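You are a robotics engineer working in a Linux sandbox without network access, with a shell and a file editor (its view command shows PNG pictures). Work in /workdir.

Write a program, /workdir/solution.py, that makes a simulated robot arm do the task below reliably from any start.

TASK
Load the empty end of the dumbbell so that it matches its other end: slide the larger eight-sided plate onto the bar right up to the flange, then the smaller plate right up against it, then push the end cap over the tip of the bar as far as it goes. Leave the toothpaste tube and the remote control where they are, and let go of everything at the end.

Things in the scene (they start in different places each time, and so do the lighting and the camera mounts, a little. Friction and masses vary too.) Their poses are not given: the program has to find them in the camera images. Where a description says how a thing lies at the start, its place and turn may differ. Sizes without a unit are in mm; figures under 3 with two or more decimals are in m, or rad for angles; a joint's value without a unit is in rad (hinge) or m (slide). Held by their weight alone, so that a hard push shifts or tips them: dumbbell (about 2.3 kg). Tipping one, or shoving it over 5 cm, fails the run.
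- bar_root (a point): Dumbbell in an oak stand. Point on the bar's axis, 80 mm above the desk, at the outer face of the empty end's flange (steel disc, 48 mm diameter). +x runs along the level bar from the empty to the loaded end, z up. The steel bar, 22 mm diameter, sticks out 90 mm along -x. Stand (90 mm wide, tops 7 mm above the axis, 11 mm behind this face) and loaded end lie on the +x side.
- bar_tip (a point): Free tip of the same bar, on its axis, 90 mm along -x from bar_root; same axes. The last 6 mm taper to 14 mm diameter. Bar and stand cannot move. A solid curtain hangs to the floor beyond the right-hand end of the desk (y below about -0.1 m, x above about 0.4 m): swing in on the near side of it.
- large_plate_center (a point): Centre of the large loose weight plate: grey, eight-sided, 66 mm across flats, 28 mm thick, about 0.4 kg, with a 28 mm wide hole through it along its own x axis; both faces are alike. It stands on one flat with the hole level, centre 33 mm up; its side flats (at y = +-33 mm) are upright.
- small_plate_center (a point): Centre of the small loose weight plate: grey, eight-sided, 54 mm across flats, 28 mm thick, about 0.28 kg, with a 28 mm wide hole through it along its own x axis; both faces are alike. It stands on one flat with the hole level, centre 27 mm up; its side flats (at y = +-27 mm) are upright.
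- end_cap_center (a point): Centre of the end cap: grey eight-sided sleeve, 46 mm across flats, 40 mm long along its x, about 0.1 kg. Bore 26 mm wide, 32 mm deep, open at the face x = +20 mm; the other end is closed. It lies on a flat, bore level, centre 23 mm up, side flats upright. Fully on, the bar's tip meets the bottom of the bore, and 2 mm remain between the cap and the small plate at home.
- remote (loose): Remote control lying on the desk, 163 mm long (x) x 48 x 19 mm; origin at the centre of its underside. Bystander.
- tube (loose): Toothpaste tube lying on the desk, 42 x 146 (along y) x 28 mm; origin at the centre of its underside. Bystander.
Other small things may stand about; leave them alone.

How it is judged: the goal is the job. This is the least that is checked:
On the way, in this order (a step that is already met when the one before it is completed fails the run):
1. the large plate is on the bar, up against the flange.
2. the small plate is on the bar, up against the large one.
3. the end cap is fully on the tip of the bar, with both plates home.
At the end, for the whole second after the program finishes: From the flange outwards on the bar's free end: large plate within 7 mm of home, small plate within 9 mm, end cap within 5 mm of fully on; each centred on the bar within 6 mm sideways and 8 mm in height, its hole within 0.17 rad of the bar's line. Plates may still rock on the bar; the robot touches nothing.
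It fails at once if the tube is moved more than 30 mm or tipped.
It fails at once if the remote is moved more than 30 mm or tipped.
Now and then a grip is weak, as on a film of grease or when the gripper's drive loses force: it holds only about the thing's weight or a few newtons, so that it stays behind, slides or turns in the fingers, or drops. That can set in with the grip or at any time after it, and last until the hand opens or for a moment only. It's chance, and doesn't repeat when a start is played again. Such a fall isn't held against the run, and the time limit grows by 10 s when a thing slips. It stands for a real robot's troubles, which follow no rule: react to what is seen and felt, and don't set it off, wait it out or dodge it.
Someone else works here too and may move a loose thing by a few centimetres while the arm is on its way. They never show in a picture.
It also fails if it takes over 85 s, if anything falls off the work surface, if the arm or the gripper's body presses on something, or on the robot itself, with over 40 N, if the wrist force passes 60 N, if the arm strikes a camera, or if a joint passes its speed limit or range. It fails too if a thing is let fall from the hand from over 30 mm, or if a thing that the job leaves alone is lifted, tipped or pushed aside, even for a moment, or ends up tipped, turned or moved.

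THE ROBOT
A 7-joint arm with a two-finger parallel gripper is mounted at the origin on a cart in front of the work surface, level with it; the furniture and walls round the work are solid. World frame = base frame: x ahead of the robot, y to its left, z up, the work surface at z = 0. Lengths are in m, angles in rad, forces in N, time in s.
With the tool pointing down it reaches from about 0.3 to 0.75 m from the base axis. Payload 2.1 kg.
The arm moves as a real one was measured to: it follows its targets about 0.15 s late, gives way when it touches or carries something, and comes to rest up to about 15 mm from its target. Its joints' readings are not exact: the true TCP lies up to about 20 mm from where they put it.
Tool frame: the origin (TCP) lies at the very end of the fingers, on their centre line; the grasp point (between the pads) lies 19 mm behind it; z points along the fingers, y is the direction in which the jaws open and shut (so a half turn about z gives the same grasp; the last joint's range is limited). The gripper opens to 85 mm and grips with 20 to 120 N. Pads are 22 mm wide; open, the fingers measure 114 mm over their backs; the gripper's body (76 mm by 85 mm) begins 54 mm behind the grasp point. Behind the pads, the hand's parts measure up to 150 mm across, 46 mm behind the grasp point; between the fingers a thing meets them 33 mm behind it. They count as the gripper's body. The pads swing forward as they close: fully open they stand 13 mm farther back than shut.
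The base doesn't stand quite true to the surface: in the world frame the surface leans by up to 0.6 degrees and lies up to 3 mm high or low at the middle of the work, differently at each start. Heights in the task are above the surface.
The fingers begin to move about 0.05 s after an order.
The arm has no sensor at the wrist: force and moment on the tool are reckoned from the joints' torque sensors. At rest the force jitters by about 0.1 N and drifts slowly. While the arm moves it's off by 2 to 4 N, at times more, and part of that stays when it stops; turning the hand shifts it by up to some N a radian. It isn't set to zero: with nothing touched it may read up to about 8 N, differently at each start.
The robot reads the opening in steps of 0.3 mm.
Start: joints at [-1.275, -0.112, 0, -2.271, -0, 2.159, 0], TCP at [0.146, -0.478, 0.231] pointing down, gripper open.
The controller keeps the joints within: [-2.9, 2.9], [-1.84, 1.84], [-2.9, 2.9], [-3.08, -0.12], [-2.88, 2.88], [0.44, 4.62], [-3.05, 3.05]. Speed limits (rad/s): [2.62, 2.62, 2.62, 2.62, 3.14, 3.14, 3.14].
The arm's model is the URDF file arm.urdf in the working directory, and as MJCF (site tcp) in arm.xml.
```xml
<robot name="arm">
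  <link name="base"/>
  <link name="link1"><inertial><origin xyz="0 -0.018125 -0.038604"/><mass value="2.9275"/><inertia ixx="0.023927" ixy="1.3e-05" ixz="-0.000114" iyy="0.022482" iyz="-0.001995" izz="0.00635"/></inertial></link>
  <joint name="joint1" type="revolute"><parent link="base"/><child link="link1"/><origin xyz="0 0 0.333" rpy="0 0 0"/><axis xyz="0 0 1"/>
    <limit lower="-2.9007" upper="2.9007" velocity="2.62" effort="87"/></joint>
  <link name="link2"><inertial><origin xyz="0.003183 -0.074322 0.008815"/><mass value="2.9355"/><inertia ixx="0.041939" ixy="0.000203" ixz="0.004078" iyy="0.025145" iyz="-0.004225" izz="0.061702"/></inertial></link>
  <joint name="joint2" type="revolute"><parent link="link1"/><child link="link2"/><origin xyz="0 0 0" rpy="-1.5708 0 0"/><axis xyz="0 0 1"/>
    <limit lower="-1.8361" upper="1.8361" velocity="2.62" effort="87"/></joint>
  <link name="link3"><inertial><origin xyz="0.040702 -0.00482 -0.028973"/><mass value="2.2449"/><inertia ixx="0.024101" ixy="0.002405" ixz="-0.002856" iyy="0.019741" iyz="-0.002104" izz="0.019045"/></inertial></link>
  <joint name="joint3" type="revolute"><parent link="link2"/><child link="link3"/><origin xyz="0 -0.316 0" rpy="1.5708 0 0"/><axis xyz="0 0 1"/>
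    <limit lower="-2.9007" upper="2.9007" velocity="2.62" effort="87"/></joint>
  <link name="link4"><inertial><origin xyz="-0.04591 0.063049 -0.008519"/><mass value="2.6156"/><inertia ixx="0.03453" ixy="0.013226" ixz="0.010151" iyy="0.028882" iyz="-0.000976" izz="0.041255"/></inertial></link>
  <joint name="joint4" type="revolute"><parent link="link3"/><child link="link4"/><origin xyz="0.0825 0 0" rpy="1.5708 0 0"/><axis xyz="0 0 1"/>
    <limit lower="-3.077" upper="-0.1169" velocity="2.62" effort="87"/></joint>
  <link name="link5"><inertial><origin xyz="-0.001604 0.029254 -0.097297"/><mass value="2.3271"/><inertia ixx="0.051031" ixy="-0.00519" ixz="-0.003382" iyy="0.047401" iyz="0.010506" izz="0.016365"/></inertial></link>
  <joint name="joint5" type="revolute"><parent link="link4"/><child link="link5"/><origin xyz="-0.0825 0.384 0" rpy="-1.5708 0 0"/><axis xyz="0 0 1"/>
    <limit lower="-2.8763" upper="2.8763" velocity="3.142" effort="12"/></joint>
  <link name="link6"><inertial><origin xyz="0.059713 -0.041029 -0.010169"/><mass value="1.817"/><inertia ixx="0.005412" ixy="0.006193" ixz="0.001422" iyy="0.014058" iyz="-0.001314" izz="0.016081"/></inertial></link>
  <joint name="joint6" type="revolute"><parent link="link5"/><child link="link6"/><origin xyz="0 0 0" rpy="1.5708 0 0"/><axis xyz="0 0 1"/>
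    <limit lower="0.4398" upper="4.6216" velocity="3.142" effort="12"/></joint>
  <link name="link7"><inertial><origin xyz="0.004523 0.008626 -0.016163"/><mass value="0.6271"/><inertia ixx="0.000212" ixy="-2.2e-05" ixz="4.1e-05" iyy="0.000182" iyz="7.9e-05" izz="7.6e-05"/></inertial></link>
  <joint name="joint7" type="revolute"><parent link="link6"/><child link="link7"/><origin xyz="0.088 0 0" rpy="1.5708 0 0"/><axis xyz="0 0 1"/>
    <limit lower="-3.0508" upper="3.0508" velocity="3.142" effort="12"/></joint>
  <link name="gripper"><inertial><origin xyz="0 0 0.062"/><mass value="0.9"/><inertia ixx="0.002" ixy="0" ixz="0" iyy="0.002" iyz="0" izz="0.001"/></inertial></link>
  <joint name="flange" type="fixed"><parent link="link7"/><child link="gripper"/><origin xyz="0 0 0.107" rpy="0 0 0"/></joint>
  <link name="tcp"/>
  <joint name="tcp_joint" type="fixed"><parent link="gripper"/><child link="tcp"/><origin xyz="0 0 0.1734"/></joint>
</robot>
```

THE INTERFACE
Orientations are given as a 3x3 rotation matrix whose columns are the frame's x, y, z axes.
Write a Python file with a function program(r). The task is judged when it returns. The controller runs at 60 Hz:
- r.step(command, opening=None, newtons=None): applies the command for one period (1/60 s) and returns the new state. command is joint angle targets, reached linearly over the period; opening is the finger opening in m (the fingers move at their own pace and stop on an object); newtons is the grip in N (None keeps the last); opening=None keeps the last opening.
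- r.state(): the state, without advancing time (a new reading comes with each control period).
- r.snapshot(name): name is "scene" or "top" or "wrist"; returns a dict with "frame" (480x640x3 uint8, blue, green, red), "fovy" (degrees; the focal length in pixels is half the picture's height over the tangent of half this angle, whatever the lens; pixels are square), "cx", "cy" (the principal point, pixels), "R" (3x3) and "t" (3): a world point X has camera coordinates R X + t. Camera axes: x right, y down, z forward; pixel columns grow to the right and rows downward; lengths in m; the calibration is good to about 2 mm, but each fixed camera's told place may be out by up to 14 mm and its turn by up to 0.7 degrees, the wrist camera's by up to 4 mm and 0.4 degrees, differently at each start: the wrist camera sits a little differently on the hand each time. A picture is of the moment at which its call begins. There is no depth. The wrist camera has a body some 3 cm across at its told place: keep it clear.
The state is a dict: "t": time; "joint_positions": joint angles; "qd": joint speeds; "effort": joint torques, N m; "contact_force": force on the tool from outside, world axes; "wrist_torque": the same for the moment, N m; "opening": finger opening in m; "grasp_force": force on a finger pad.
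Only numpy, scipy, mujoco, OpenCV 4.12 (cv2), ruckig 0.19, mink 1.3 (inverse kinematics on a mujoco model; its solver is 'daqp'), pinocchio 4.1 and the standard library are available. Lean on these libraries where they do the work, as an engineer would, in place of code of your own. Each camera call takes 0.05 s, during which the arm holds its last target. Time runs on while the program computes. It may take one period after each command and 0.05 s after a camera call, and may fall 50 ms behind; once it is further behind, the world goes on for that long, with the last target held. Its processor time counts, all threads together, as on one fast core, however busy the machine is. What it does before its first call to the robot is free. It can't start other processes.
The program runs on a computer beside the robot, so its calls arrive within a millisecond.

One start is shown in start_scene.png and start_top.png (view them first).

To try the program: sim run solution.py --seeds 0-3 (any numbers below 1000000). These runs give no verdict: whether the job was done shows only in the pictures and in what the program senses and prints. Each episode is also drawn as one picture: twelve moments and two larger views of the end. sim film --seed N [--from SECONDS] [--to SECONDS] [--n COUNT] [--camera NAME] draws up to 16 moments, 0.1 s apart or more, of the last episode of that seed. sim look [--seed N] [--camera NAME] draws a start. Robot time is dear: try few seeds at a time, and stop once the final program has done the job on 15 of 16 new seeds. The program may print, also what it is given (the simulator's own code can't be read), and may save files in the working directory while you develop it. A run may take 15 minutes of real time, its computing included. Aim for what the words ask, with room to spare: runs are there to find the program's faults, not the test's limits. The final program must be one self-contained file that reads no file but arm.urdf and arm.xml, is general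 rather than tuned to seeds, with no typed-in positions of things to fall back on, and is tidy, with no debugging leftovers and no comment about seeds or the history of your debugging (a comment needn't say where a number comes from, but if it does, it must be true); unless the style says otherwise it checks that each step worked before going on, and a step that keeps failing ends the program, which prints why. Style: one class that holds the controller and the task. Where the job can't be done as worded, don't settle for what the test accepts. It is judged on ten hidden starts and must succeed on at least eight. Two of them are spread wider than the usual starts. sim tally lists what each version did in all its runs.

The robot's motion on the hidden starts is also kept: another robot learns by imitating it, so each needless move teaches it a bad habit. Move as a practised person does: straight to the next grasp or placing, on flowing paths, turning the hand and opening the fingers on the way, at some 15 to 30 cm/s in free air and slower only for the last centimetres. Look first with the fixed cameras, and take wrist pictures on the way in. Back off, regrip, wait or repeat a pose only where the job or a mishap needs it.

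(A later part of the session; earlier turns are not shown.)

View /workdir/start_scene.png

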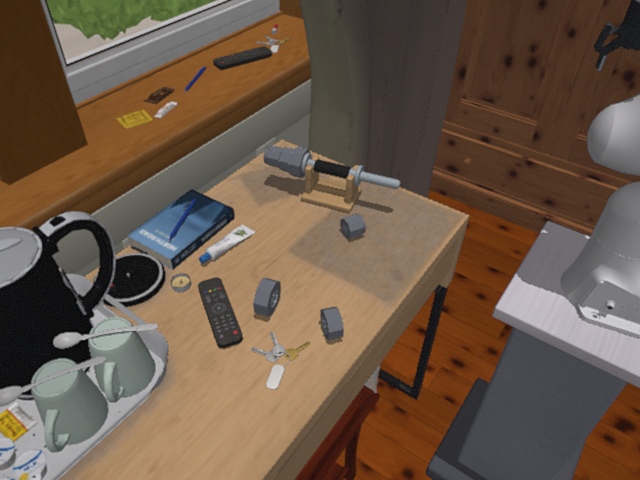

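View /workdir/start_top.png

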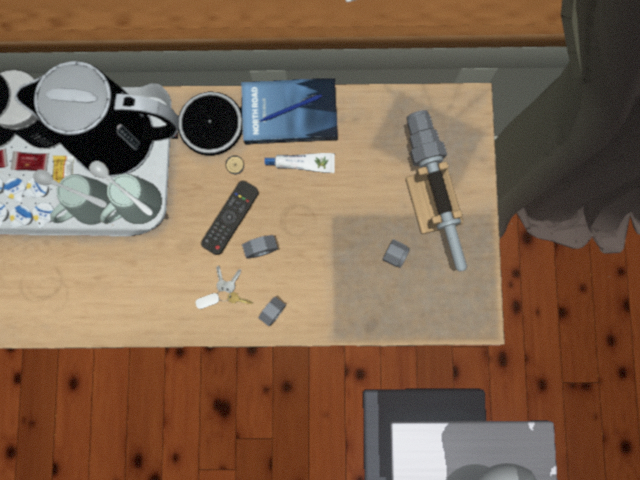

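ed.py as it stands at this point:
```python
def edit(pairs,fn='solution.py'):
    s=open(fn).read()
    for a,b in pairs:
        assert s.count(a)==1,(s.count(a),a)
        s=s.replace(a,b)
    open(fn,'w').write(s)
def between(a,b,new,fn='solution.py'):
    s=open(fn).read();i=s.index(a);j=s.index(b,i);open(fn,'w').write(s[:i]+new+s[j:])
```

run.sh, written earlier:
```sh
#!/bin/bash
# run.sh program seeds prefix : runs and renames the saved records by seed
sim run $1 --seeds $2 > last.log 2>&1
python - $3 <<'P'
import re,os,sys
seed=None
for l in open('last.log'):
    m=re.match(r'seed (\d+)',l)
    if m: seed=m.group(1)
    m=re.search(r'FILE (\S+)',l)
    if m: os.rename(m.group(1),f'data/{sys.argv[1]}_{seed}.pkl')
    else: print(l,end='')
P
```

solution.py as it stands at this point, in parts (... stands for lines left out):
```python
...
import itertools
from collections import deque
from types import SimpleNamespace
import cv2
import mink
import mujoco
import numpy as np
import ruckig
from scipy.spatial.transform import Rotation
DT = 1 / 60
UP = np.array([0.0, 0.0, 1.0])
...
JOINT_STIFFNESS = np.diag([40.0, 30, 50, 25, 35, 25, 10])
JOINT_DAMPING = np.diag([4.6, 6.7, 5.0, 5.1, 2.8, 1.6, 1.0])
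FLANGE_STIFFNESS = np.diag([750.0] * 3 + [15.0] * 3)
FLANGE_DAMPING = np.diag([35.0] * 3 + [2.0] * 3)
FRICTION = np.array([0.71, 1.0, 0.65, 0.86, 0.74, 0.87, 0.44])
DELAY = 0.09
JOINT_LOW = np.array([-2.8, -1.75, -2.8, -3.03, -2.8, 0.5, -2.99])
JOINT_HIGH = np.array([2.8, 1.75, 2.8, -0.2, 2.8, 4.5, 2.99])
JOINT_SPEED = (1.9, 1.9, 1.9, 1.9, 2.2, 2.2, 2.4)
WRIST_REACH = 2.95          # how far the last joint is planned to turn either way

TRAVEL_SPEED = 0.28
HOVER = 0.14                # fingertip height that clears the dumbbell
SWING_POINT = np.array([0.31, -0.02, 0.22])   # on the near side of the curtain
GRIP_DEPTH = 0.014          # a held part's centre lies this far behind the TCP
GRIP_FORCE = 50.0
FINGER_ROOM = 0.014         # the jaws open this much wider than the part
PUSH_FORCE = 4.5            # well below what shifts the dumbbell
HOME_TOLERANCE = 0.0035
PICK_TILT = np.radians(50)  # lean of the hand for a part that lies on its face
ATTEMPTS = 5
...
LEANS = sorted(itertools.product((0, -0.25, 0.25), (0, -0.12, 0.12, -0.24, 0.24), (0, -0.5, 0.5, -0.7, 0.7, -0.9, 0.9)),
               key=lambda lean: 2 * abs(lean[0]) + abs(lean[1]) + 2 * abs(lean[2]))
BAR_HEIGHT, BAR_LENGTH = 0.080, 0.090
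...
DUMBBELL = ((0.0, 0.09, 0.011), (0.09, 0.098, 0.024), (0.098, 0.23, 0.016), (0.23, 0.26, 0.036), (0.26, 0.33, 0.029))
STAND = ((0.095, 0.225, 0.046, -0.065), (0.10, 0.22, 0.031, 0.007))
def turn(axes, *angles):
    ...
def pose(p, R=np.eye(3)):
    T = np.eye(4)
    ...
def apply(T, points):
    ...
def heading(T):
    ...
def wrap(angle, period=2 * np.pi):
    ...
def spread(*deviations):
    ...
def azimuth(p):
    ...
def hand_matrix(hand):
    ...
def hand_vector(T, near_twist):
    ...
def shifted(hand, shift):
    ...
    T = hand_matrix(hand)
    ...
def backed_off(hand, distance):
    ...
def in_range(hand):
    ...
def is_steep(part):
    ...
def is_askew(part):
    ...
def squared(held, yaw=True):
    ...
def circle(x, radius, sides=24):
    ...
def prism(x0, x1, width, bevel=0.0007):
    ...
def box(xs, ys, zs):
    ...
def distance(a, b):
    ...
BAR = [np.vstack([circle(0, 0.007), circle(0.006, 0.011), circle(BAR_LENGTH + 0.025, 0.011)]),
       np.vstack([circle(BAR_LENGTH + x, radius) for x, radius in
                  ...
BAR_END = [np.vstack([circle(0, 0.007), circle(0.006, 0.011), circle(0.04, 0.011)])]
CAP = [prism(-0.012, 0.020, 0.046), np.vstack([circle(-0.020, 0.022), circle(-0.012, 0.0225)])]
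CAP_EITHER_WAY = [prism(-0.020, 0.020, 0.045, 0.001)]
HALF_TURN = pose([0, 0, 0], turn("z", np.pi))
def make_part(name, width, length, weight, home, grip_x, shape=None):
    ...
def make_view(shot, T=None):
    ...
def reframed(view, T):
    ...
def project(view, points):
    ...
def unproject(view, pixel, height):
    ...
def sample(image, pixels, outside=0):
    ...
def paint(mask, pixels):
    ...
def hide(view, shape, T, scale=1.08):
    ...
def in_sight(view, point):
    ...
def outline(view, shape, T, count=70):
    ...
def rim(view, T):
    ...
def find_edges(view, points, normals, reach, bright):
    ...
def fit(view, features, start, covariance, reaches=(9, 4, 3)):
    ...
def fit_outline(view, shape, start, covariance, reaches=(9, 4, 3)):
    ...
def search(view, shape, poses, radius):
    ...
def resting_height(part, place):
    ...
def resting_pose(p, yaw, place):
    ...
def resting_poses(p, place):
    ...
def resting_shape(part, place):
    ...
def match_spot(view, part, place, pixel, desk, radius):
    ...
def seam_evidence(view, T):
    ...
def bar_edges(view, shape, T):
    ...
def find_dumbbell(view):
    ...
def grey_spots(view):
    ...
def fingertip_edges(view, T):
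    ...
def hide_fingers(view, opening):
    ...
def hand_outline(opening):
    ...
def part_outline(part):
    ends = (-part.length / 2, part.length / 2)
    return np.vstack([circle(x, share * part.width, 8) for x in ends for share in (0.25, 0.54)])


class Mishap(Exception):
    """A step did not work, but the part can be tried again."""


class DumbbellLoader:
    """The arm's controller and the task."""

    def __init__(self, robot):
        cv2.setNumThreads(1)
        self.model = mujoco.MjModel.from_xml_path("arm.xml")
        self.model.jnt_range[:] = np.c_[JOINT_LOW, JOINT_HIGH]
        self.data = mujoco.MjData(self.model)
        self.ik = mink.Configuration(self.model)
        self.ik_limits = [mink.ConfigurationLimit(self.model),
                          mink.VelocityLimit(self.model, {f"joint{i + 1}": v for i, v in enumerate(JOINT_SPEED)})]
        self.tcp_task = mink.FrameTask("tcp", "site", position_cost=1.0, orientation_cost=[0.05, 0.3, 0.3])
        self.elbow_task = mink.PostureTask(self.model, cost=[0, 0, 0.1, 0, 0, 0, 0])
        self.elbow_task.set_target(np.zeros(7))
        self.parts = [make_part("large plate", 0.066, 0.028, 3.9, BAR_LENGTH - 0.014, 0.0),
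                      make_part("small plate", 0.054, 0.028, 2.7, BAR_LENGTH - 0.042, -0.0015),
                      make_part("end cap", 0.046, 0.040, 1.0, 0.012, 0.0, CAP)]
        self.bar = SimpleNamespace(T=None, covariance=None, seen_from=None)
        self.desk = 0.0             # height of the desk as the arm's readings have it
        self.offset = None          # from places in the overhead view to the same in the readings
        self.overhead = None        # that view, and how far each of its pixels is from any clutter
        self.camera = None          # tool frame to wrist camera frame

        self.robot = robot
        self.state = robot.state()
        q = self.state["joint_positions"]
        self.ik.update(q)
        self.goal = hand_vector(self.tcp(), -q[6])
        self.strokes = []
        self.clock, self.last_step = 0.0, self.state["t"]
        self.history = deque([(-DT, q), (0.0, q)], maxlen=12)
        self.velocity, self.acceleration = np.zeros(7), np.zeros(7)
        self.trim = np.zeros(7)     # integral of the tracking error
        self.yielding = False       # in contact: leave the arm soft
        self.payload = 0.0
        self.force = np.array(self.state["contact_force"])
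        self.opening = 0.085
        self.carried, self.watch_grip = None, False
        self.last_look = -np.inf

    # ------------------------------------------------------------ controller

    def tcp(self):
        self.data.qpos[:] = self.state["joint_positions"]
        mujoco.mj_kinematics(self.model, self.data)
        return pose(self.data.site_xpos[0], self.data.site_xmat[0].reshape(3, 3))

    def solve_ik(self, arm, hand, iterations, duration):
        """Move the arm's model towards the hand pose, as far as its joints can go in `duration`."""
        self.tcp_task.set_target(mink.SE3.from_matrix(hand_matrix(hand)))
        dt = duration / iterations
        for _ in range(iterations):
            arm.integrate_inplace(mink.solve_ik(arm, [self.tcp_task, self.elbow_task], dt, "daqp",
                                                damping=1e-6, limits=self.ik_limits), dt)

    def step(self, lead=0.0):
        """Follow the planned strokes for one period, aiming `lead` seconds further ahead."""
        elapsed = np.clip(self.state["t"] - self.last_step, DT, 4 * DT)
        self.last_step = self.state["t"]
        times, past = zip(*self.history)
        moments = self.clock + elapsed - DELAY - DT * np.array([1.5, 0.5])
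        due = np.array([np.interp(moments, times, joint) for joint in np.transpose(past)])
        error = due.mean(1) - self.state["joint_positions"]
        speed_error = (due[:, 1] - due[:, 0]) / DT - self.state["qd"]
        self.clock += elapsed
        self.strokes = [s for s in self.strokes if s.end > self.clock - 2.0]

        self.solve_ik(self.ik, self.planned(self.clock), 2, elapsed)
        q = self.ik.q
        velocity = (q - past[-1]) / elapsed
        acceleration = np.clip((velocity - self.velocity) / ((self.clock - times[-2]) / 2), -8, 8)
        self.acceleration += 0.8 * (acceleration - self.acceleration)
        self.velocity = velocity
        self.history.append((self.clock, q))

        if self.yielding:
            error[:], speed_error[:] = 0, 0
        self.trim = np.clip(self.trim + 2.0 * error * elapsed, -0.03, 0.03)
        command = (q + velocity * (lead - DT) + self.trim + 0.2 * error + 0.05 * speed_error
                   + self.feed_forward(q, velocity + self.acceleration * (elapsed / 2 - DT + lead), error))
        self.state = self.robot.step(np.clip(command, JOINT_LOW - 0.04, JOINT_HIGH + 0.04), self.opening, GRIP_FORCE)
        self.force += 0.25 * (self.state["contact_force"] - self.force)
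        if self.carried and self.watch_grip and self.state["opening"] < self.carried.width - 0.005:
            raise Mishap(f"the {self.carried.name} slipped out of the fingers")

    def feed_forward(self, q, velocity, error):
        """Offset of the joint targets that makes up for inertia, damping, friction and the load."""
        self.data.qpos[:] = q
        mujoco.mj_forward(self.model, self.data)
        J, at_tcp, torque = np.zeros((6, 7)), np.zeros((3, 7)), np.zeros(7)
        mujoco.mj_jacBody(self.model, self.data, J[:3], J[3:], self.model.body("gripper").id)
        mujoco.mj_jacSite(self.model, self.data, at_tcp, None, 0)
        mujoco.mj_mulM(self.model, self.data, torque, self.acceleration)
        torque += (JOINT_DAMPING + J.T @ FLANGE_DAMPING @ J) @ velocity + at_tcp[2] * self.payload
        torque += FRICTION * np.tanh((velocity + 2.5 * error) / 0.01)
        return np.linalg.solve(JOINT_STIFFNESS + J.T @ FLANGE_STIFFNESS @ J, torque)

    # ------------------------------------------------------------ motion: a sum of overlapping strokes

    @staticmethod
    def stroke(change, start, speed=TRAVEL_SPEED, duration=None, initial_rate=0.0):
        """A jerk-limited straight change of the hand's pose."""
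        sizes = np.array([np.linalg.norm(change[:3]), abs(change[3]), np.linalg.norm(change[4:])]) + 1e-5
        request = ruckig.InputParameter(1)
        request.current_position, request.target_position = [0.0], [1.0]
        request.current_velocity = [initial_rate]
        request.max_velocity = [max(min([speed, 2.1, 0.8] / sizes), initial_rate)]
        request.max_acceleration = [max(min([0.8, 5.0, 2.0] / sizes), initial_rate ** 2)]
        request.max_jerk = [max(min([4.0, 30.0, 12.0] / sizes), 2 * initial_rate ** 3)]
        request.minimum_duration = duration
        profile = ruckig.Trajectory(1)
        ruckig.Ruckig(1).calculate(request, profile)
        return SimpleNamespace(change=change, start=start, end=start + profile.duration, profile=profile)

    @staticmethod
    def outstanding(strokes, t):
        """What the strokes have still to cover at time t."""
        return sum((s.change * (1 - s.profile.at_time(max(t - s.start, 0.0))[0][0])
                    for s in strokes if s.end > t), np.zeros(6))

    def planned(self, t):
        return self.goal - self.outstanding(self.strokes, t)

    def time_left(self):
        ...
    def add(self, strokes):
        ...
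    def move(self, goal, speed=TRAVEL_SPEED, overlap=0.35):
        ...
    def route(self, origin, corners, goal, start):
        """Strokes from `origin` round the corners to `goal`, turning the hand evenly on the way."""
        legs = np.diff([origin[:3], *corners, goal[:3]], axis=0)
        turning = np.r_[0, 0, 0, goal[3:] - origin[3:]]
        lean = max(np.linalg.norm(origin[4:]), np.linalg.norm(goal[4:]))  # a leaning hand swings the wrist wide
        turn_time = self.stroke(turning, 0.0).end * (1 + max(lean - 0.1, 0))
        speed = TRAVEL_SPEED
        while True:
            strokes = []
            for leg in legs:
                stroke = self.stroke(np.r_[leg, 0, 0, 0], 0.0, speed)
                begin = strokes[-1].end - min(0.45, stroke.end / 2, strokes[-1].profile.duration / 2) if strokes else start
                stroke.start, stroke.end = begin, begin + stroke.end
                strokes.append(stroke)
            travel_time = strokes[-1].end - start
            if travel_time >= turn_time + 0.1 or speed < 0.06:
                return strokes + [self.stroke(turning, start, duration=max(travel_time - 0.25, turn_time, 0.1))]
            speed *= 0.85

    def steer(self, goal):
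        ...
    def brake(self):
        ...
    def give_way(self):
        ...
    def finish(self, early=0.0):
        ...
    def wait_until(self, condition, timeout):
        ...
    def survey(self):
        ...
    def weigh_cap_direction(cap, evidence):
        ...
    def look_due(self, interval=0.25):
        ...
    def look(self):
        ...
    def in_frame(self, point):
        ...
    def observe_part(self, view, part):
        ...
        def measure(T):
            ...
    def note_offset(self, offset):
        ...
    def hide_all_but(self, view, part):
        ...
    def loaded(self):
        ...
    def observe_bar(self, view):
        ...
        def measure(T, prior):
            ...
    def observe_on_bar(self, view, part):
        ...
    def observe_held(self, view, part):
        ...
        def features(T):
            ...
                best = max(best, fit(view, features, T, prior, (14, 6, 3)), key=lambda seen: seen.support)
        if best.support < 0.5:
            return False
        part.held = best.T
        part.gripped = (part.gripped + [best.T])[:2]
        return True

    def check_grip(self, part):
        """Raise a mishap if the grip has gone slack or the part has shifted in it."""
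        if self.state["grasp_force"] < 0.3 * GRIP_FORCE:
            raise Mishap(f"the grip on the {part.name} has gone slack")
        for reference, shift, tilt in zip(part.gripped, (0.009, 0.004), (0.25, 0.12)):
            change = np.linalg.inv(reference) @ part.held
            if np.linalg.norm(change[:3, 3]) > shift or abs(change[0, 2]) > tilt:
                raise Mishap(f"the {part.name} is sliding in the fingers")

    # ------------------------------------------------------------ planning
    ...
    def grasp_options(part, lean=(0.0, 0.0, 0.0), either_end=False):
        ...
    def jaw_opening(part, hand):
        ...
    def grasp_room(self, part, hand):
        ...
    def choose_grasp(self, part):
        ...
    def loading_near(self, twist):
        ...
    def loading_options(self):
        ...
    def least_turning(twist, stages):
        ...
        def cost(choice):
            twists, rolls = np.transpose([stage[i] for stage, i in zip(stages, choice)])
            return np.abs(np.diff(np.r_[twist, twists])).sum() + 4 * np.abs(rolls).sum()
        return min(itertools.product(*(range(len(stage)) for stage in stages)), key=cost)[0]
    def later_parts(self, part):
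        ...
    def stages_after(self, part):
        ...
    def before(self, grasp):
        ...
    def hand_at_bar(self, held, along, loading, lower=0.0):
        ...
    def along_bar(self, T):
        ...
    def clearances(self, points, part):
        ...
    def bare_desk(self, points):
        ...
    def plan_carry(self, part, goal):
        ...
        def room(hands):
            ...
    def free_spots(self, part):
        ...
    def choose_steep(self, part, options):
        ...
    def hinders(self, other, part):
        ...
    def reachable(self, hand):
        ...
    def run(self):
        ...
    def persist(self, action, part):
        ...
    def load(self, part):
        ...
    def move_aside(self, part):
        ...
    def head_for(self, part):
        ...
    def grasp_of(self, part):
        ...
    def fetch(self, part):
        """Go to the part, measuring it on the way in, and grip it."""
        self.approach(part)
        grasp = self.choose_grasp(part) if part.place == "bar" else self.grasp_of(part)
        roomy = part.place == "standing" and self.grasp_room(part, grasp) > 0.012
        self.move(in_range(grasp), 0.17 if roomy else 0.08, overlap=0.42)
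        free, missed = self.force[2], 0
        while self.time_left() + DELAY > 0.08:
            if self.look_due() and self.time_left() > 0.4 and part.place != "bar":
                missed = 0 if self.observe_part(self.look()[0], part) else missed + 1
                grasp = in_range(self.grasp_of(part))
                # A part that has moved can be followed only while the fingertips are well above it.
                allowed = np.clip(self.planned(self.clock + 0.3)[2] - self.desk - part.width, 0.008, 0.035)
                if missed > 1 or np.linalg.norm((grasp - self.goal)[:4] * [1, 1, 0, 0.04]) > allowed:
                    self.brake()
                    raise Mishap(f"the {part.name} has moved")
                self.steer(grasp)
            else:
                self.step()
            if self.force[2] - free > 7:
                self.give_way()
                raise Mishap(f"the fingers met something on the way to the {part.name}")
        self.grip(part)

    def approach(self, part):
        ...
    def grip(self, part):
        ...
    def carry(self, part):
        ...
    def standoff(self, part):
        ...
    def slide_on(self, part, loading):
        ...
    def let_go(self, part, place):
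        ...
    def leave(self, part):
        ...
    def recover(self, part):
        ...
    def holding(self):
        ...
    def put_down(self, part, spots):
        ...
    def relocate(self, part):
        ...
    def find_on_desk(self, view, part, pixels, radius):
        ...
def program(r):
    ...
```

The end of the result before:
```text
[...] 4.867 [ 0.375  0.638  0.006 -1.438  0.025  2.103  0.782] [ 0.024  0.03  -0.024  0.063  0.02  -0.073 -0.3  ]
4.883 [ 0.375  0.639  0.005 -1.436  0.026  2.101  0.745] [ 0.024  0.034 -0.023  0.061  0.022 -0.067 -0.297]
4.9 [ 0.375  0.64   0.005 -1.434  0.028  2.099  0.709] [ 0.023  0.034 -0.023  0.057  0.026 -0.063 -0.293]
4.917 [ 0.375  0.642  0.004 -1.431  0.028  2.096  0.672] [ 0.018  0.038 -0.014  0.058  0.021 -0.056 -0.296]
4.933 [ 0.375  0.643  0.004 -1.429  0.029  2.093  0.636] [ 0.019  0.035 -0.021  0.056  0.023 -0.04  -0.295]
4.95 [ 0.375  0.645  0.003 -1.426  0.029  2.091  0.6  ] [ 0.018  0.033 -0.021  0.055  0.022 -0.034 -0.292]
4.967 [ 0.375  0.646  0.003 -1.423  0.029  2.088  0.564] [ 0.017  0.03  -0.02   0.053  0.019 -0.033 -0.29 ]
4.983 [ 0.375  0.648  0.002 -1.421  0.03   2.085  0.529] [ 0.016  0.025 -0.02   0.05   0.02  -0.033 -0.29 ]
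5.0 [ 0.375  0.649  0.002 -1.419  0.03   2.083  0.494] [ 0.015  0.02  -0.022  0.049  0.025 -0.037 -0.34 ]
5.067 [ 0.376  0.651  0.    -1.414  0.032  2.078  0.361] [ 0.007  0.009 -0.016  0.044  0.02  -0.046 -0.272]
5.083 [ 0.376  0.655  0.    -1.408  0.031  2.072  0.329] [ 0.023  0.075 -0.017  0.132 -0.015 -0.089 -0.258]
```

```bash
cd /workdir && python - <<'E'
from ed import *
edit([("(1 + max(lean - 0.1, 0))","(1 + lean)"),
("JOINT_SPEED = (1.9, 1.9, 1.9, 1.9, 2.2, 2.2, 2.4)","JOINT_SPEED = (1.9, 1.9, 1.9, 1.9, 2.2, 2.2, 2.6)"),
("""            return np.abs(np.diff(np.r_[twist, twists])).sum() + 4 * np.abs(rolls).sum()
""","""            near_limit = max(abs(twists[0]) - 2.6, 0)
            return np.abs(np.diff(np.r_[twist, twists])).sum() + 4 * np.abs(rolls).sum() + 3 * near_limit
"""),
("0.17 if roomy else 0.08","0.17 if roomy else 0.12"),
])
E
cat > inj.py <<'E'

def inject(L):
    P=L.robot;step0=P.step;act=[None];plan=list(PLAN)
    def step(c,o=None,n=None):
        t=L.state['t'];part=L.carried
        if act[0] is None and plan and part is not None and part is L.parts[plan[0][0]]:
            kind,val=plan[0][1:3];T=L.tcp()@part.held
            loc=apply(np.linalg.inv(L.bar.T),T[:3,3]);inline=np.linalg.norm(loc[1:])<.008
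            if kind=='stay' or kind=='drop' and np.linalg.norm((T[:3,3]-part.T[:3,3])[:2])>val or kind=='lift' and T[2,3]-part.T[2,3]>val or kind=='bar' and inline and loc[0]>val:
                act[0]=(t+plan[0][3],part.width+.003);print(f'{t:.1f} INJECT',plan.pop(0));P.ev.append(f'{t:.2f} INJECT')
        if act[0]:
            if t>act[0][0]: act[0]=None
            else: o=max(o,act[0][1])
        return step0(c,o,n)
    P.step=step
E
cat > inj.sh <<'E'
(cat solution.py devtail.py inj.py; echo "PLAN=$2") > dev.py; ./run.sh dev.py $1 r | grep -v drawn
E
bash inj.sh 9 "[(0,'stay',0,0.7),(1,'drop',0.06,0.2),(2,'drop',0.06,0.2)]"
```

```text
seed 9: ran (39.68 s, 0.27 s of it while the program computed)
  peaks (forces smoothed over 0.04 s; joint_speed as a share of its limit): {'wrist_N': 11.81, 'joint_speed': 0.68}; upsets: ['large_plate was moved 22 mm at 3.2 s']
  printed:
    4.8 INJECT (0, 'stay', 0, 0.7)
    5.2 s: the grip on the large plate has gone slack
    17.4 INJECT (1, 'drop', 0.06, 0.2)
    17.7 s: the grip on the small plate has gone slack
    30.0 INJECT (2, 'drop', 0.06, 0.2)
    30.3 s: the grip on the end cap has gone slack
    DONE 38.3 [' 0.3', ' -0.1', ' 1.4']
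1 run
```

```bash
cd /workdir && python show.py 9 e | grep -v "held True\| bar True"; python show.py 9 p; ls -t pics | head -3; cp pics/$(ls -t pics | head -1) f.png
```

View /workdir/m.png

View /workdir/f.png

```text
0.15 == fetch large plate goal [ 145.7 -478.2  229.8] [-0.   0.  -0.2]
3.10 #3 bar False [550.   70.5  80. ] [17.9 -0.   0. ]  0ms
3.37 #4 bar False [550.   70.5  80. ] [17.9 -0.   0. ]  2ms
3.37 #4 part True [522.  179.8  36.8] [31.6  0.   0. ] sup 0.99/70 12ms
3.63 #5 part True [520.7 178.5  37.5] [31.4  0.   0. ] sup 1.00/70 6ms
3.90 #6 part True [519.9 178.5  37.3] [31.2  0.   0. ] sup 1.00/70 10ms
4.17 #7 part True [519.1 179.7  37.7] [31.3  0.   0. ] sup 1.00/70 7ms
4.63 == grip large plate goal [519.1 179.7  23.7] [12.2 -0.   0. ]
4.80 == carry large plate goal [519.1 179.7  23.7] [12.2 -0.   0. ]
4.80 INJECT
5.17 == recover large plate goal [485.   35.1  70.3] [-166.1   -0.1    0.1]
5.35 == relocate large plate goal [519.1 179.7 204.4] [12.2 -0.   0. ]
6.62 == fetch large plate goal [519.1 179.7 204.4] [12.2  0.   0. ]
6.88 #10 part True [523.2 175.5  36.8] [30.9  0.   0. ] sup 1.00/70 12ms
7.15 #11 part True [522.4 176.3  37.2] [30.9  0.   0. ] sup 1.00/70 8ms
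7.42 #12 part True [521.2 177.4  37.3] [30.9  0.   0. ] sup 1.00/70 7ms
7.68 #13 part True [520.2 178.5  37.6] [30.9  0.   0. ] sup 1.00/70 7ms
8.08 == grip large plate goal [520.2 178.5  23.6] [11.9 -0.   0. ]
8.25 == carry large plate goal [520.2 178.5  23.6] [11.9 -0.   0. ]
10.77 == slide_on large plate goal [497.9  44.9  70.2] [-167.9   -1.2   -0.1]
12.85 == leave large plate goal [617.   82.2  72. ] [-169.4   -1.5    0.2]
12.85 == let_go large plate goal [617.   82.2  72. ] [-169.4   -1.5    0.2]
13.75 #28 on_bar True [619.4  82.7  84.1] [18.4 -0.5 -0.1] sup 0.97/38 18ms SHORT 0.3
13.75 == fetch small plate goal [363.7 335.7 144.4] [-16.  -0.   0.]
14.80 #29 part True [376.5 349.8  23. ] [27.6  0.   0. ] sup 0.88/69 16ms
15.07 #30 part True [379.7 351.4  24.5] [26.9  0.   0. ] sup 0.99/70 7ms
15.33 #31 part True [380.4 350.6  27.8] [26.9  0.   0. ] sup 1.00/70 7ms
15.60 #32 part True [379.3 350.7  29.1] [26.9  0.   0. ] sup 1.00/70 7ms
16.18 == grip small plate goal [380.6 351.3  15.1] [-15.8  -0.    0. ]
16.35 == carry small plate goal [380.6 351.3  15.1] [-15.8  -0.    0. ]
17.35 INJECT
17.67 #36 held False [ -4.    0.3 -16.3] [ 1.2  0.5 -0.1] sup 0.20/102 55ms
17.67 == recover small plate goal [496.1  43.   69.5] [-165.9   -0.9   -1.1]
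18.33 == relocate small plate goal [442.6 184.8 200.9] [-107.5   -0.5   -0.9]
19.55 == fetch small plate goal [442.6 184.8 200.9] [-107.5    0.     0. ]
19.82 #38 part True [384.6 191.2  30.3] [159.7   0.    0. ] sup 1.00/70 13ms
20.08 #39 part True [383.3 191.4  29.2] [159.6   0.    0. ] sup 1.00/70 7ms
20.35 #40 part True [383.  191.7  28.7] [159.9   0.    0. ] sup 1.00/70 6ms
20.62 #41 part True [382.9 192.7  29.8] [159.4   0.    0. ] sup 1.00/70 8ms
20.88 #42 part True [382.3 193.5  30.2] [159.5   0.    0. ] sup 1.00/70 7ms
21.15 #43 part True [381.1 194.2  31. ] [159.7   0.    0. ] sup 0.99/70 7ms
21.55 == grip small plate goal [382.5 193.7  17. ] [-47.2  -0.    0. ]
21.72 == carry small plate goal [382.5 193.7  17. ] [-47.2  -0.    0. ]
23.63 == slide_on small plate goal [498.3  42.9  68.7] [-167.    -0.7   -0.6]
25.68 == leave small plate goal [593.4  74.9  73.2] [-169.2   -1.     0. ]
25.68 == let_go small plate goal [593.4  74.9  73.2] [-169.2   -1.     0. ]
26.58 #55 on_bar True [592.7  75.6  85.5] [17.7 -0.9  2.3] sup 0.97/33 17ms SHORT -0.1
26.58 == fetch end cap goal [473.8 390.8 142.8] [-135.4    0.    -0. ]
27.22 #56 part False [473.8 390.8  26.8] [84.2 -0.  -0. ] sup 0.19/31 15ms ev 0.113
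27.48 #57 part True [489.9 408.   18.1] [84.4  0.   0. ] sup 0.80/46 14ms ev 0.331
27.75 #58 part True [492.3 406.1  24.6] [84.3  0.   0. ] sup 1.00/45 8ms ev 0.256
28.02 #59 part True [492.  404.7  24.8] [83.9  0.   0. ] sup 0.86/44 10ms ev 0.186
28.28 #60 part True [490.5 405.   25.9] [83.7  0.   0. ] sup 0.87/45 11ms ev 0.128
28.80 == grip end cap goal [490.5 405.   11.9] [-135.9   -0.     0. ]
28.97 == carry end cap goal [490.5 405.   11.9] [-135.9   -0.     0. ]
29.97 INJECT
30.28 #64 held False [ -0.6   0.4 -15.7] [-0.1  0.9 -0.3] sup 0.23/43 48ms
30.28 == recover end cap goal [493.7  42.7  71. ] [-167.1   -0.7   -1.5]
30.93 == relocate end cap goal [491.1 178.  202. ] [-157.7   -0.5   -1.3]
32.18 == fetch end cap goal [491.1 178.  202. ] [-157.7    0.     0. ]
32.45 #66 part True [517.9 268.6  23.9] [58.1  0.   0. ] sup 1.00/46 20ms ev 0.278
32.72 #67 part True [517.5 269.   26.1] [58.4  0.   0. ] sup 1.00/45 9ms ev 0.298
32.98 #68 part True [516.5 269.2  26.8] [58.2  0.   0. ] sup 0.98/44 9ms ev 0.237
33.25 #69 part True [515.2 269.2  26.7] [58.2  0.   0. ] sup 1.00/44 11ms ev 0.201
33.52 #70 part True [513.8 269.9  27.2] [58.4  0.   0. ] sup 0.98/44 6ms ev 0.198
33.93 == grip end cap goal [513.8 269.9  13.2] [-149.4   -0.     0. ]
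34.10 == carry end cap goal [513.8 269.9  13.2] [-149.4   -0.     0. ]
35.32 #74 bar False [547.1  60.1  87.3] [17.9 -0.7  0. ] sup 1.00/7 8ms rel [-16.   94.9  -1.1]
35.55 == slide_on end cap goal [494.1  42.1  71.8] [-167.1   -0.8   -0.1]
37.23 == leave end cap goal [557.2  63.9  72.4] [-168.6   -1.1    1. ]
37.23 == let_go end cap goal [557.2  63.9  72.4] [-168.6   -1.1    1. ]
38.13 #79 on_bar True [556.5  64.6  85.5] [17.4 -1.1  1.4] sup 0.86/29 15ms SHORT 1.4
late steps []
film_48_9.png
part_4_5.png
film_47_20.png
```

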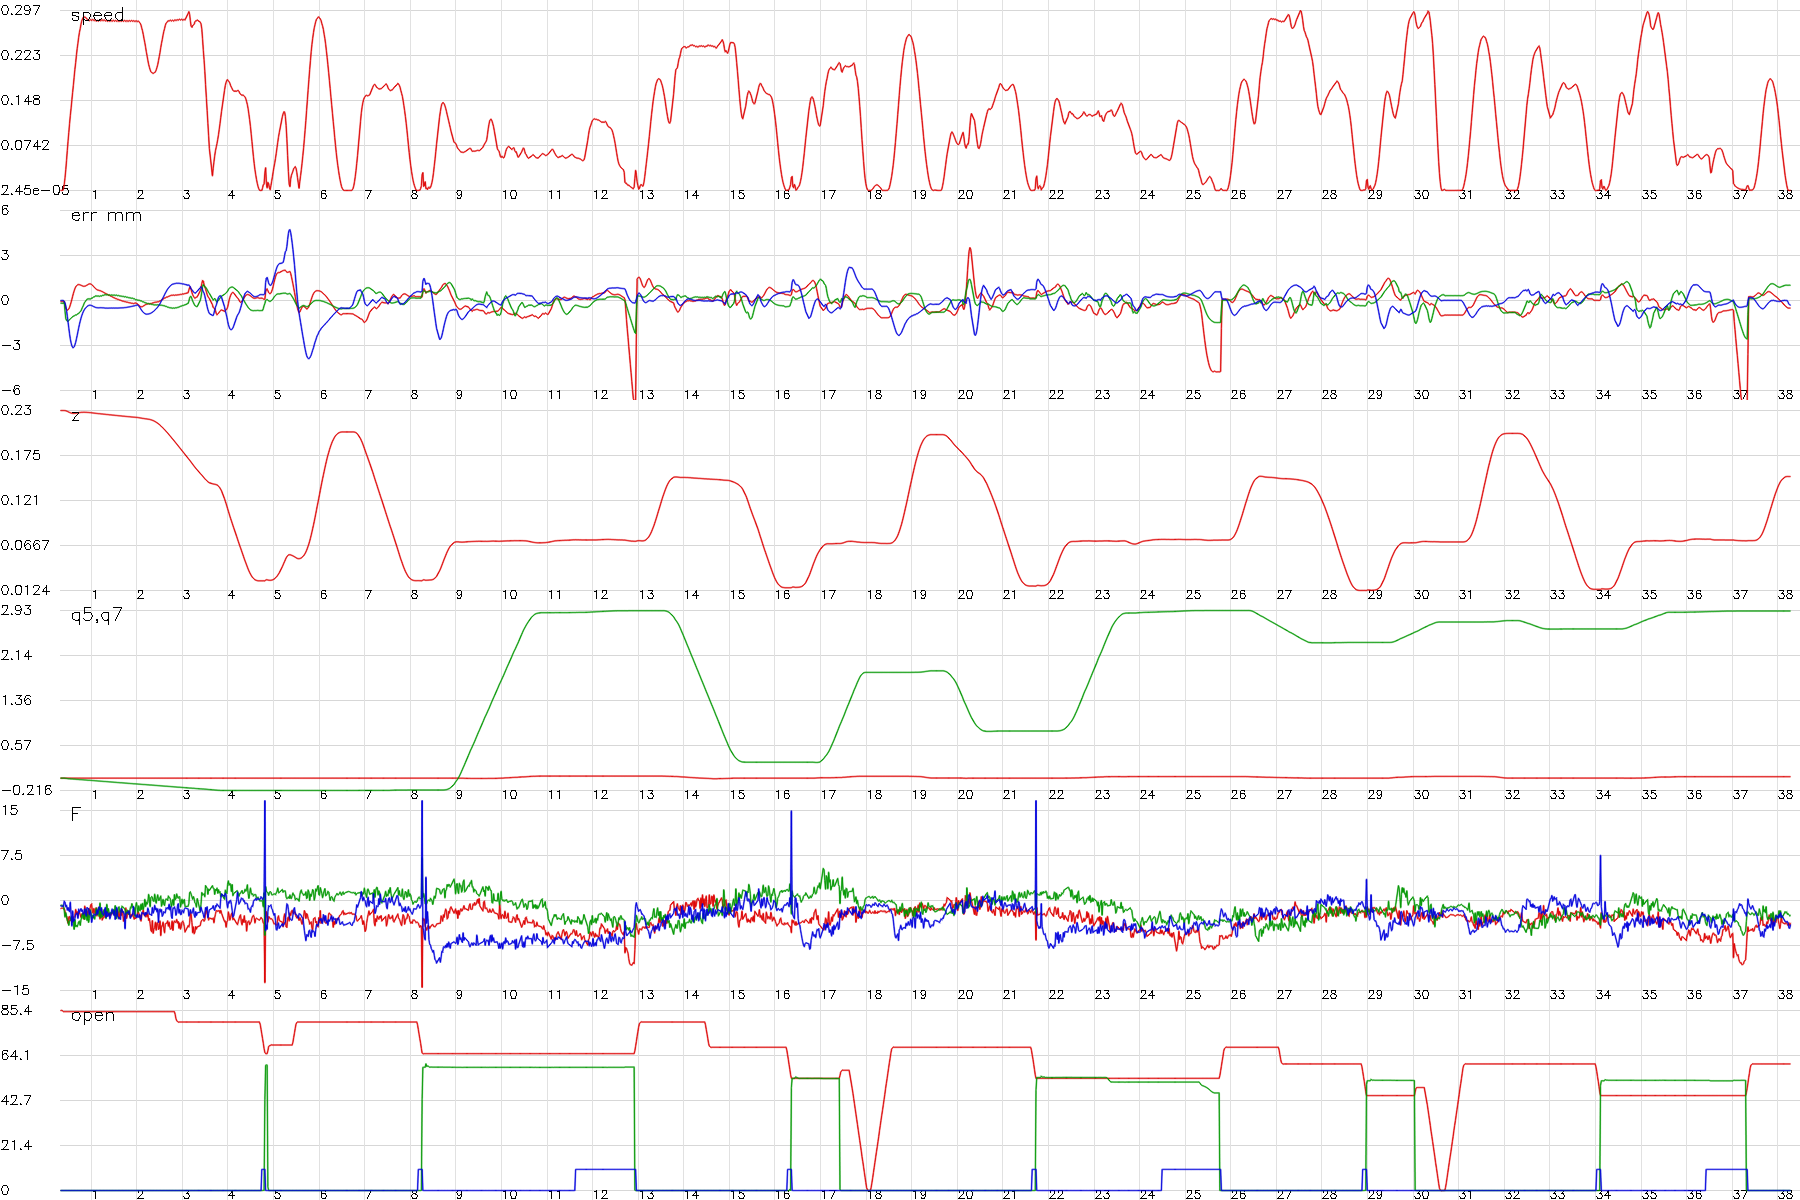

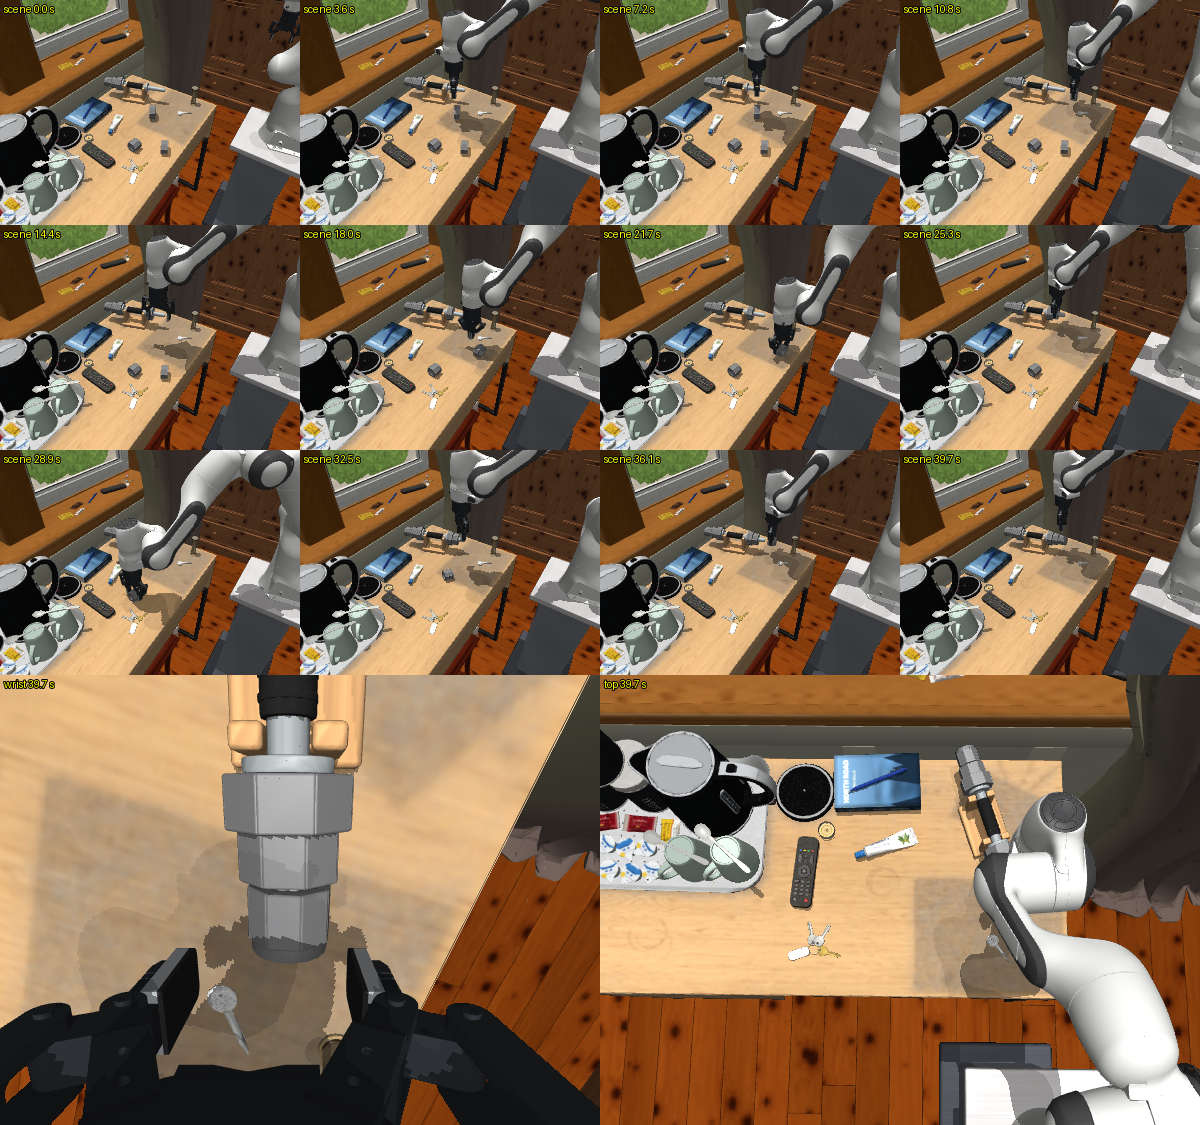

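```bash
cd /workdir && python - <<'E'
from ed import *
edit([("""        if self.carried and self.watch_grip and self.state["opening"] < self.carried.width - 0.005:
            raise Mishap(f"the {self.carried.name} slipped out of the fingers")
""","""        self.slack_periods = self.slack_periods + 1 if self.state["grasp_force"] < 0.3 * GRIP_FORCE else 0
        if self.carried and self.watch_grip:
            if self.state["opening"] < self.carried.width - 0.005:
                raise Mishap(f"the {self.carried.name} slipped out of the fingers")
            if self.slack_periods > 3:
                raise Mishap(f"the grip on the {self.carried.name} has gone slack")
"""),
("""        self.carried, self.watch_grip = None, False
        self.last_look""","""        self.carried, self.watch_grip, self.slack_periods = None, False, 0
        self.last_look"""),
('''    def check_grip(self, part):
        """Raise a mishap if the grip has gone slack or the part has shifted in it."""
        if self.state["grasp_force"] < 0.3 * GRIP_FORCE:
            raise Mishap(f"the grip on the {part.name} has gone slack")
''','''    @staticmethod
    def check_grip(part):
        """Raise a mishap if the part has shifted in the fingers."""
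'''),
])
E
bash inj.sh 10 "[(0,'bar',0.025,0.5),(1,'bar',-0.022,0.3),(2,'bar',-0.005,0.4)]"; python show.py 10 e | grep -v "held True\| bar True"; python show.py 10 p;cp pics/$(ls -t pics | head -1) f.png
```

View /workdir/f.png

```text
seed 10: ran (53.9 s, 0.5 s of it while the program computed)
  peaks (forces smoothed over 0.04 s; joint_speed as a share of its limit): {'wrist_N': 10.01, 'joint_speed': 0.67}
  printed:
    /workdir/dev.py:1139: UserWarning: Gimbal lock detected. Setting third angle to zero since it is not possible to uniquely determine all angles.
      self.approach(part)
    /workdir/dev.py:1419: UserWarning: Gimbal lock detected. Setting third angle to zero since it is not possible to uniquely determine all angles.
      out=f(s,*a,**k)
    8.4 INJECT (0, 'bar', 0.025, 0.5)
    8.5 s: the grip on the large plate has gone slack
    19.7 INJECT (1, 'bar', -0.022, 0.3)
    19.8 s: the grip on the small plate has gone slack
    49.3 INJECT (2, 'bar', -0.005, 0.4)
    49.4 s: the grip on the end cap has gone slack
    Stopped the end cap is nowhere to be seen
1 run
0.15 == fetch large plate goal [ 145.7 -478.2  229.8] [-0.   0.  -0.2]
1.91 #3 bar False [427.3  54.1  80. ] [ 3.5 -0.   0. ]  0ms
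2.54 #4 bar False [427.3  54.1  80. ] [ 3.5 -0.   0. ]  2ms
2.81 #5 bar False [427.3  54.1  80. ] [ 3.5 -0.   0. ] sup 1.00/18 7ms
3.34 #7 part True [404.7 310.7  38.1] [61.9  0.   0. ] sup 1.00/59 11ms
3.61 #8 part True [403.7 309.8  39. ] [62.1  0.   0. ] sup 1.00/70 5ms
3.88 #9 part True [402.8 310.   39.1] [62.2  0.   0. ] sup 1.00/70 5ms
4.14 #10 part True [401.2 310.6  40. ] [62.2  0.   0. ] sup 0.99/70 6ms
4.56 == grip large plate goal [401.2 310.6  26. ] [24.4 -0.   0. ]
4.72 == carry large plate goal [401.2 310.6  26. ] [24.4 -0.   0. ]
7.03 == slide_on large plate goal [388.9  42.8  72.9] [177.    5.3  -0.7]
8.39 INJECT
8.54 == recover large plate goal [509.1  48.   74.7] [178.4   5.3  -0.9]
8.76 == relocate large plate goal [496.4  59.8 205.8] [176.9   5.3  -0.9]
10.24 #24 on_bar True [479.3  48.3  86.6] [ 3.8  0.  -7.8] sup 1.00/44 34ms SHORT 36.2
10.24 == fetch large plate goal [496.4  59.8 205.8] [176.9   0.    0. ]
10.51 #25 on_bar True [479.3  48.3  86.5] [ 3.8  0.  -8. ] sup 1.00/44 12ms SHORT 36.3
10.51 #25 part True [479.3  48.3  86.5] [ 3.8  0.  -8. ] sup 1.00/44 12ms
11.61 == grip large plate goal [479.5  46.5  72.7] [169.    5.6  -0.4]
11.79 == slide_on large plate goal [479.5  46.5  72.7] [169.    5.6  -0.4]
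12.76 == leave large plate goal [518.2  48.7  76.1] [178.1   5.9   0.2]
12.76 == let_go large plate goal [518.2  48.7  76.1] [178.1   5.9   0.2]
13.66 #28 on_bar True [515.  50.  86.] [ 3.2 -0.2 -7.3] sup 0.89/36 11ms SHORT 0.4
13.66 == fetch small plate goal [531.3 305.5 146.4] [16.  0. -0.]
14.72 #29 part True [528.6 307.2  29.5] [46.7  0.   0. ] sup 1.00/53 8ms
14.99 #30 part True [529.2 306.7  30. ] [46.7  0.   0. ] sup 1.00/61 5ms
15.26 #31 part True [529.  306.2  31.5] [46.6  0.   0. ] sup 1.00/62 3ms
15.53 #32 part True [528.9 306.   31.7] [46.7  0.   0. ] sup 1.00/70 4ms
15.79 #33 part True [527.9 306.5  32.6] [46.9  0.   0. ] sup 1.00/70 5ms
16.06 #34 part True [526.3 307.2  33.9] [46.9  0.   0. ] sup 0.99/70 2ms
16.44 == grip small plate goal [527.4 308.3  19.9] [16.6 -0.   0. ]
16.61 == carry small plate goal [527.4 308.3  19.9] [16.6 -0.   0. ]
18.94 == slide_on small plate goal [387.7  42.2  72.5] [177.4   5.5  -0.9]
19.68 INJECT
19.82 == recover small plate goal [479.5  47.4  74.9] [178.1   5.5  -0.8]
19.98 == relocate small plate goal [427.8  56.9 205.3] [176.2   5.5  -0.9]
21.46 #47 on_bar False [435.   47.   92.6] [ 3.6 -1.  -4.6] sup 0.00/35 64ms SHORT 52.7
21.46 == fetch small plate goal [427.8  56.9 205.3] [176.2   0.    0. ]
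23.49 #48 part True [390.4  57.6  19.7] [  5.6 -90.    0. ] sup 0.99/70 10ms
23.76 #49 part True [390.9  57.6  18.8] [  4.8 -90.    0. ] sup 0.99/70 8ms
24.02 #50 part True [392.   56.8  17.9] [  5. -90.   0.] sup 0.99/70 5ms
24.29 #51 part True [392.9  55.7  17.5] [  4.8 -90.    0. ] sup 1.00/70 8ms
24.56 #52 part True [393.   54.6  17.4] [  4.9 -90.    0. ] sup 0.99/70 5ms
24.82 #53 part True [391.8  54.6  17.6] [  4.9 -90.    0. ] sup 0.97/70 6ms
25.09 #54 part True [390.6  54.5  17.6] [  5.5 -90.    0. ] sup 0.97/70 4ms
25.54 == grip small plate goal [391.6  43.8  14.6] [ 89.1  -0.  -50. ]
26.39 == put_down small plate goal [386.1 101.   62.8] [ 80.9  -0.  -50. ]
32.19 == let_go small plate goal [383.3 160.3  20.4] [157.3   0.1  40. ]
32.27 == fetch small plate goal [462.6 160.5 114.8] [160.8   0.1  40. ]
34.31 #55 part True [390.3 160.2  31.3] [-0.8  0.   0. ] sup 0.97/70 12ms
34.58 #56 part True [390.3 161.5  32.9] [-1.  0.  0.] sup 1.00/70 2ms
34.84 #57 part True [389.6 162.9  32.9] [-0.6  0.   0. ] sup 1.00/70 6ms
35.11 #58 part True [389.3 164.6  34.1] [-0.4  0.   0. ] sup 1.00/70 6ms
35.38 #59 part True [388.3 166.3  34.9] [-0.5  0.   0. ] sup 0.99/70 6ms
35.64 #60 part True [386.9 167.1  34.7] [-0.3  0.   0. ] sup 1.00/70 7ms
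36.08 == grip small plate goal [385.4 167.1  20.7] [156.2  -0.    0. ]
36.24 == carry small plate goal [385.4 167.1  20.7] [156.2  -0.    0. ]
37.29 == slide_on small plate goal [391.5  42.6  76.6] [177.4   5.6   1.3]
39.14 == leave small plate goal [486.9  45.9  76.4] [178.3   5.9   1.9]
39.14 == let_go small plate goal [486.9  45.9  76.4] [178.3   5.9   1.9]
40.04 #69 on_bar True [487.6  48.5  86.8] [ 4.2 -1.3 -8.3] sup 0.97/34 19ms SHORT 0.2
40.04 == fetch end cap goal [483.3 212.9 143.6] [-141.    0.    0.]
42.24 #70 part True [480.2 213.5  29.3] [63.8  0.   0. ] sup 1.00/46 18ms ev 0.137
42.51 #71 part True [480.3 214.2  29.2] [64.  0.  0.] sup 1.00/45 8ms ev 0.208
42.77 #72 part True [480.5 214.5  29.1] [64.1  0.   0. ] sup 1.00/45 10ms ev 0.180
43.04 #73 part True [480.4 214.8  29.1] [64.2  0.   0. ] sup 1.00/44 10ms ev 0.164
43.31 #74 part True [480.  215.2  29.5] [64.  0.  0.] sup 1.00/44 11ms ev 0.152
43.58 #75 part True [478.8 216.   29.9] [64.  0.  0.] sup 1.00/44 11ms ev 0.185
44.04 == grip end cap goal [478.8 216.   15.9] [-140.3   -0.     0. ]
44.21 == carry end cap goal [478.8 216.   15.9] [-140.3   -0.     0. ]
48.11 == slide_on end cap goal [383.7  41.7  75. ] [177.3   5.5  -0.5]
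49.27 INJECT
49.39 == recover end cap goal [459.5  46.1  74.7] [177.8   5.5  -0.5]
49.54 == relocate end cap goal [446.6  57.8 206. ] [176.2   5.5  -0.5]
51.02 #92 on_bar False [449.4  47.2  89.1] [ 3.7 -0.9 -4.7] sup 0.21/38 30ms SHORT 2.1
late steps []
```

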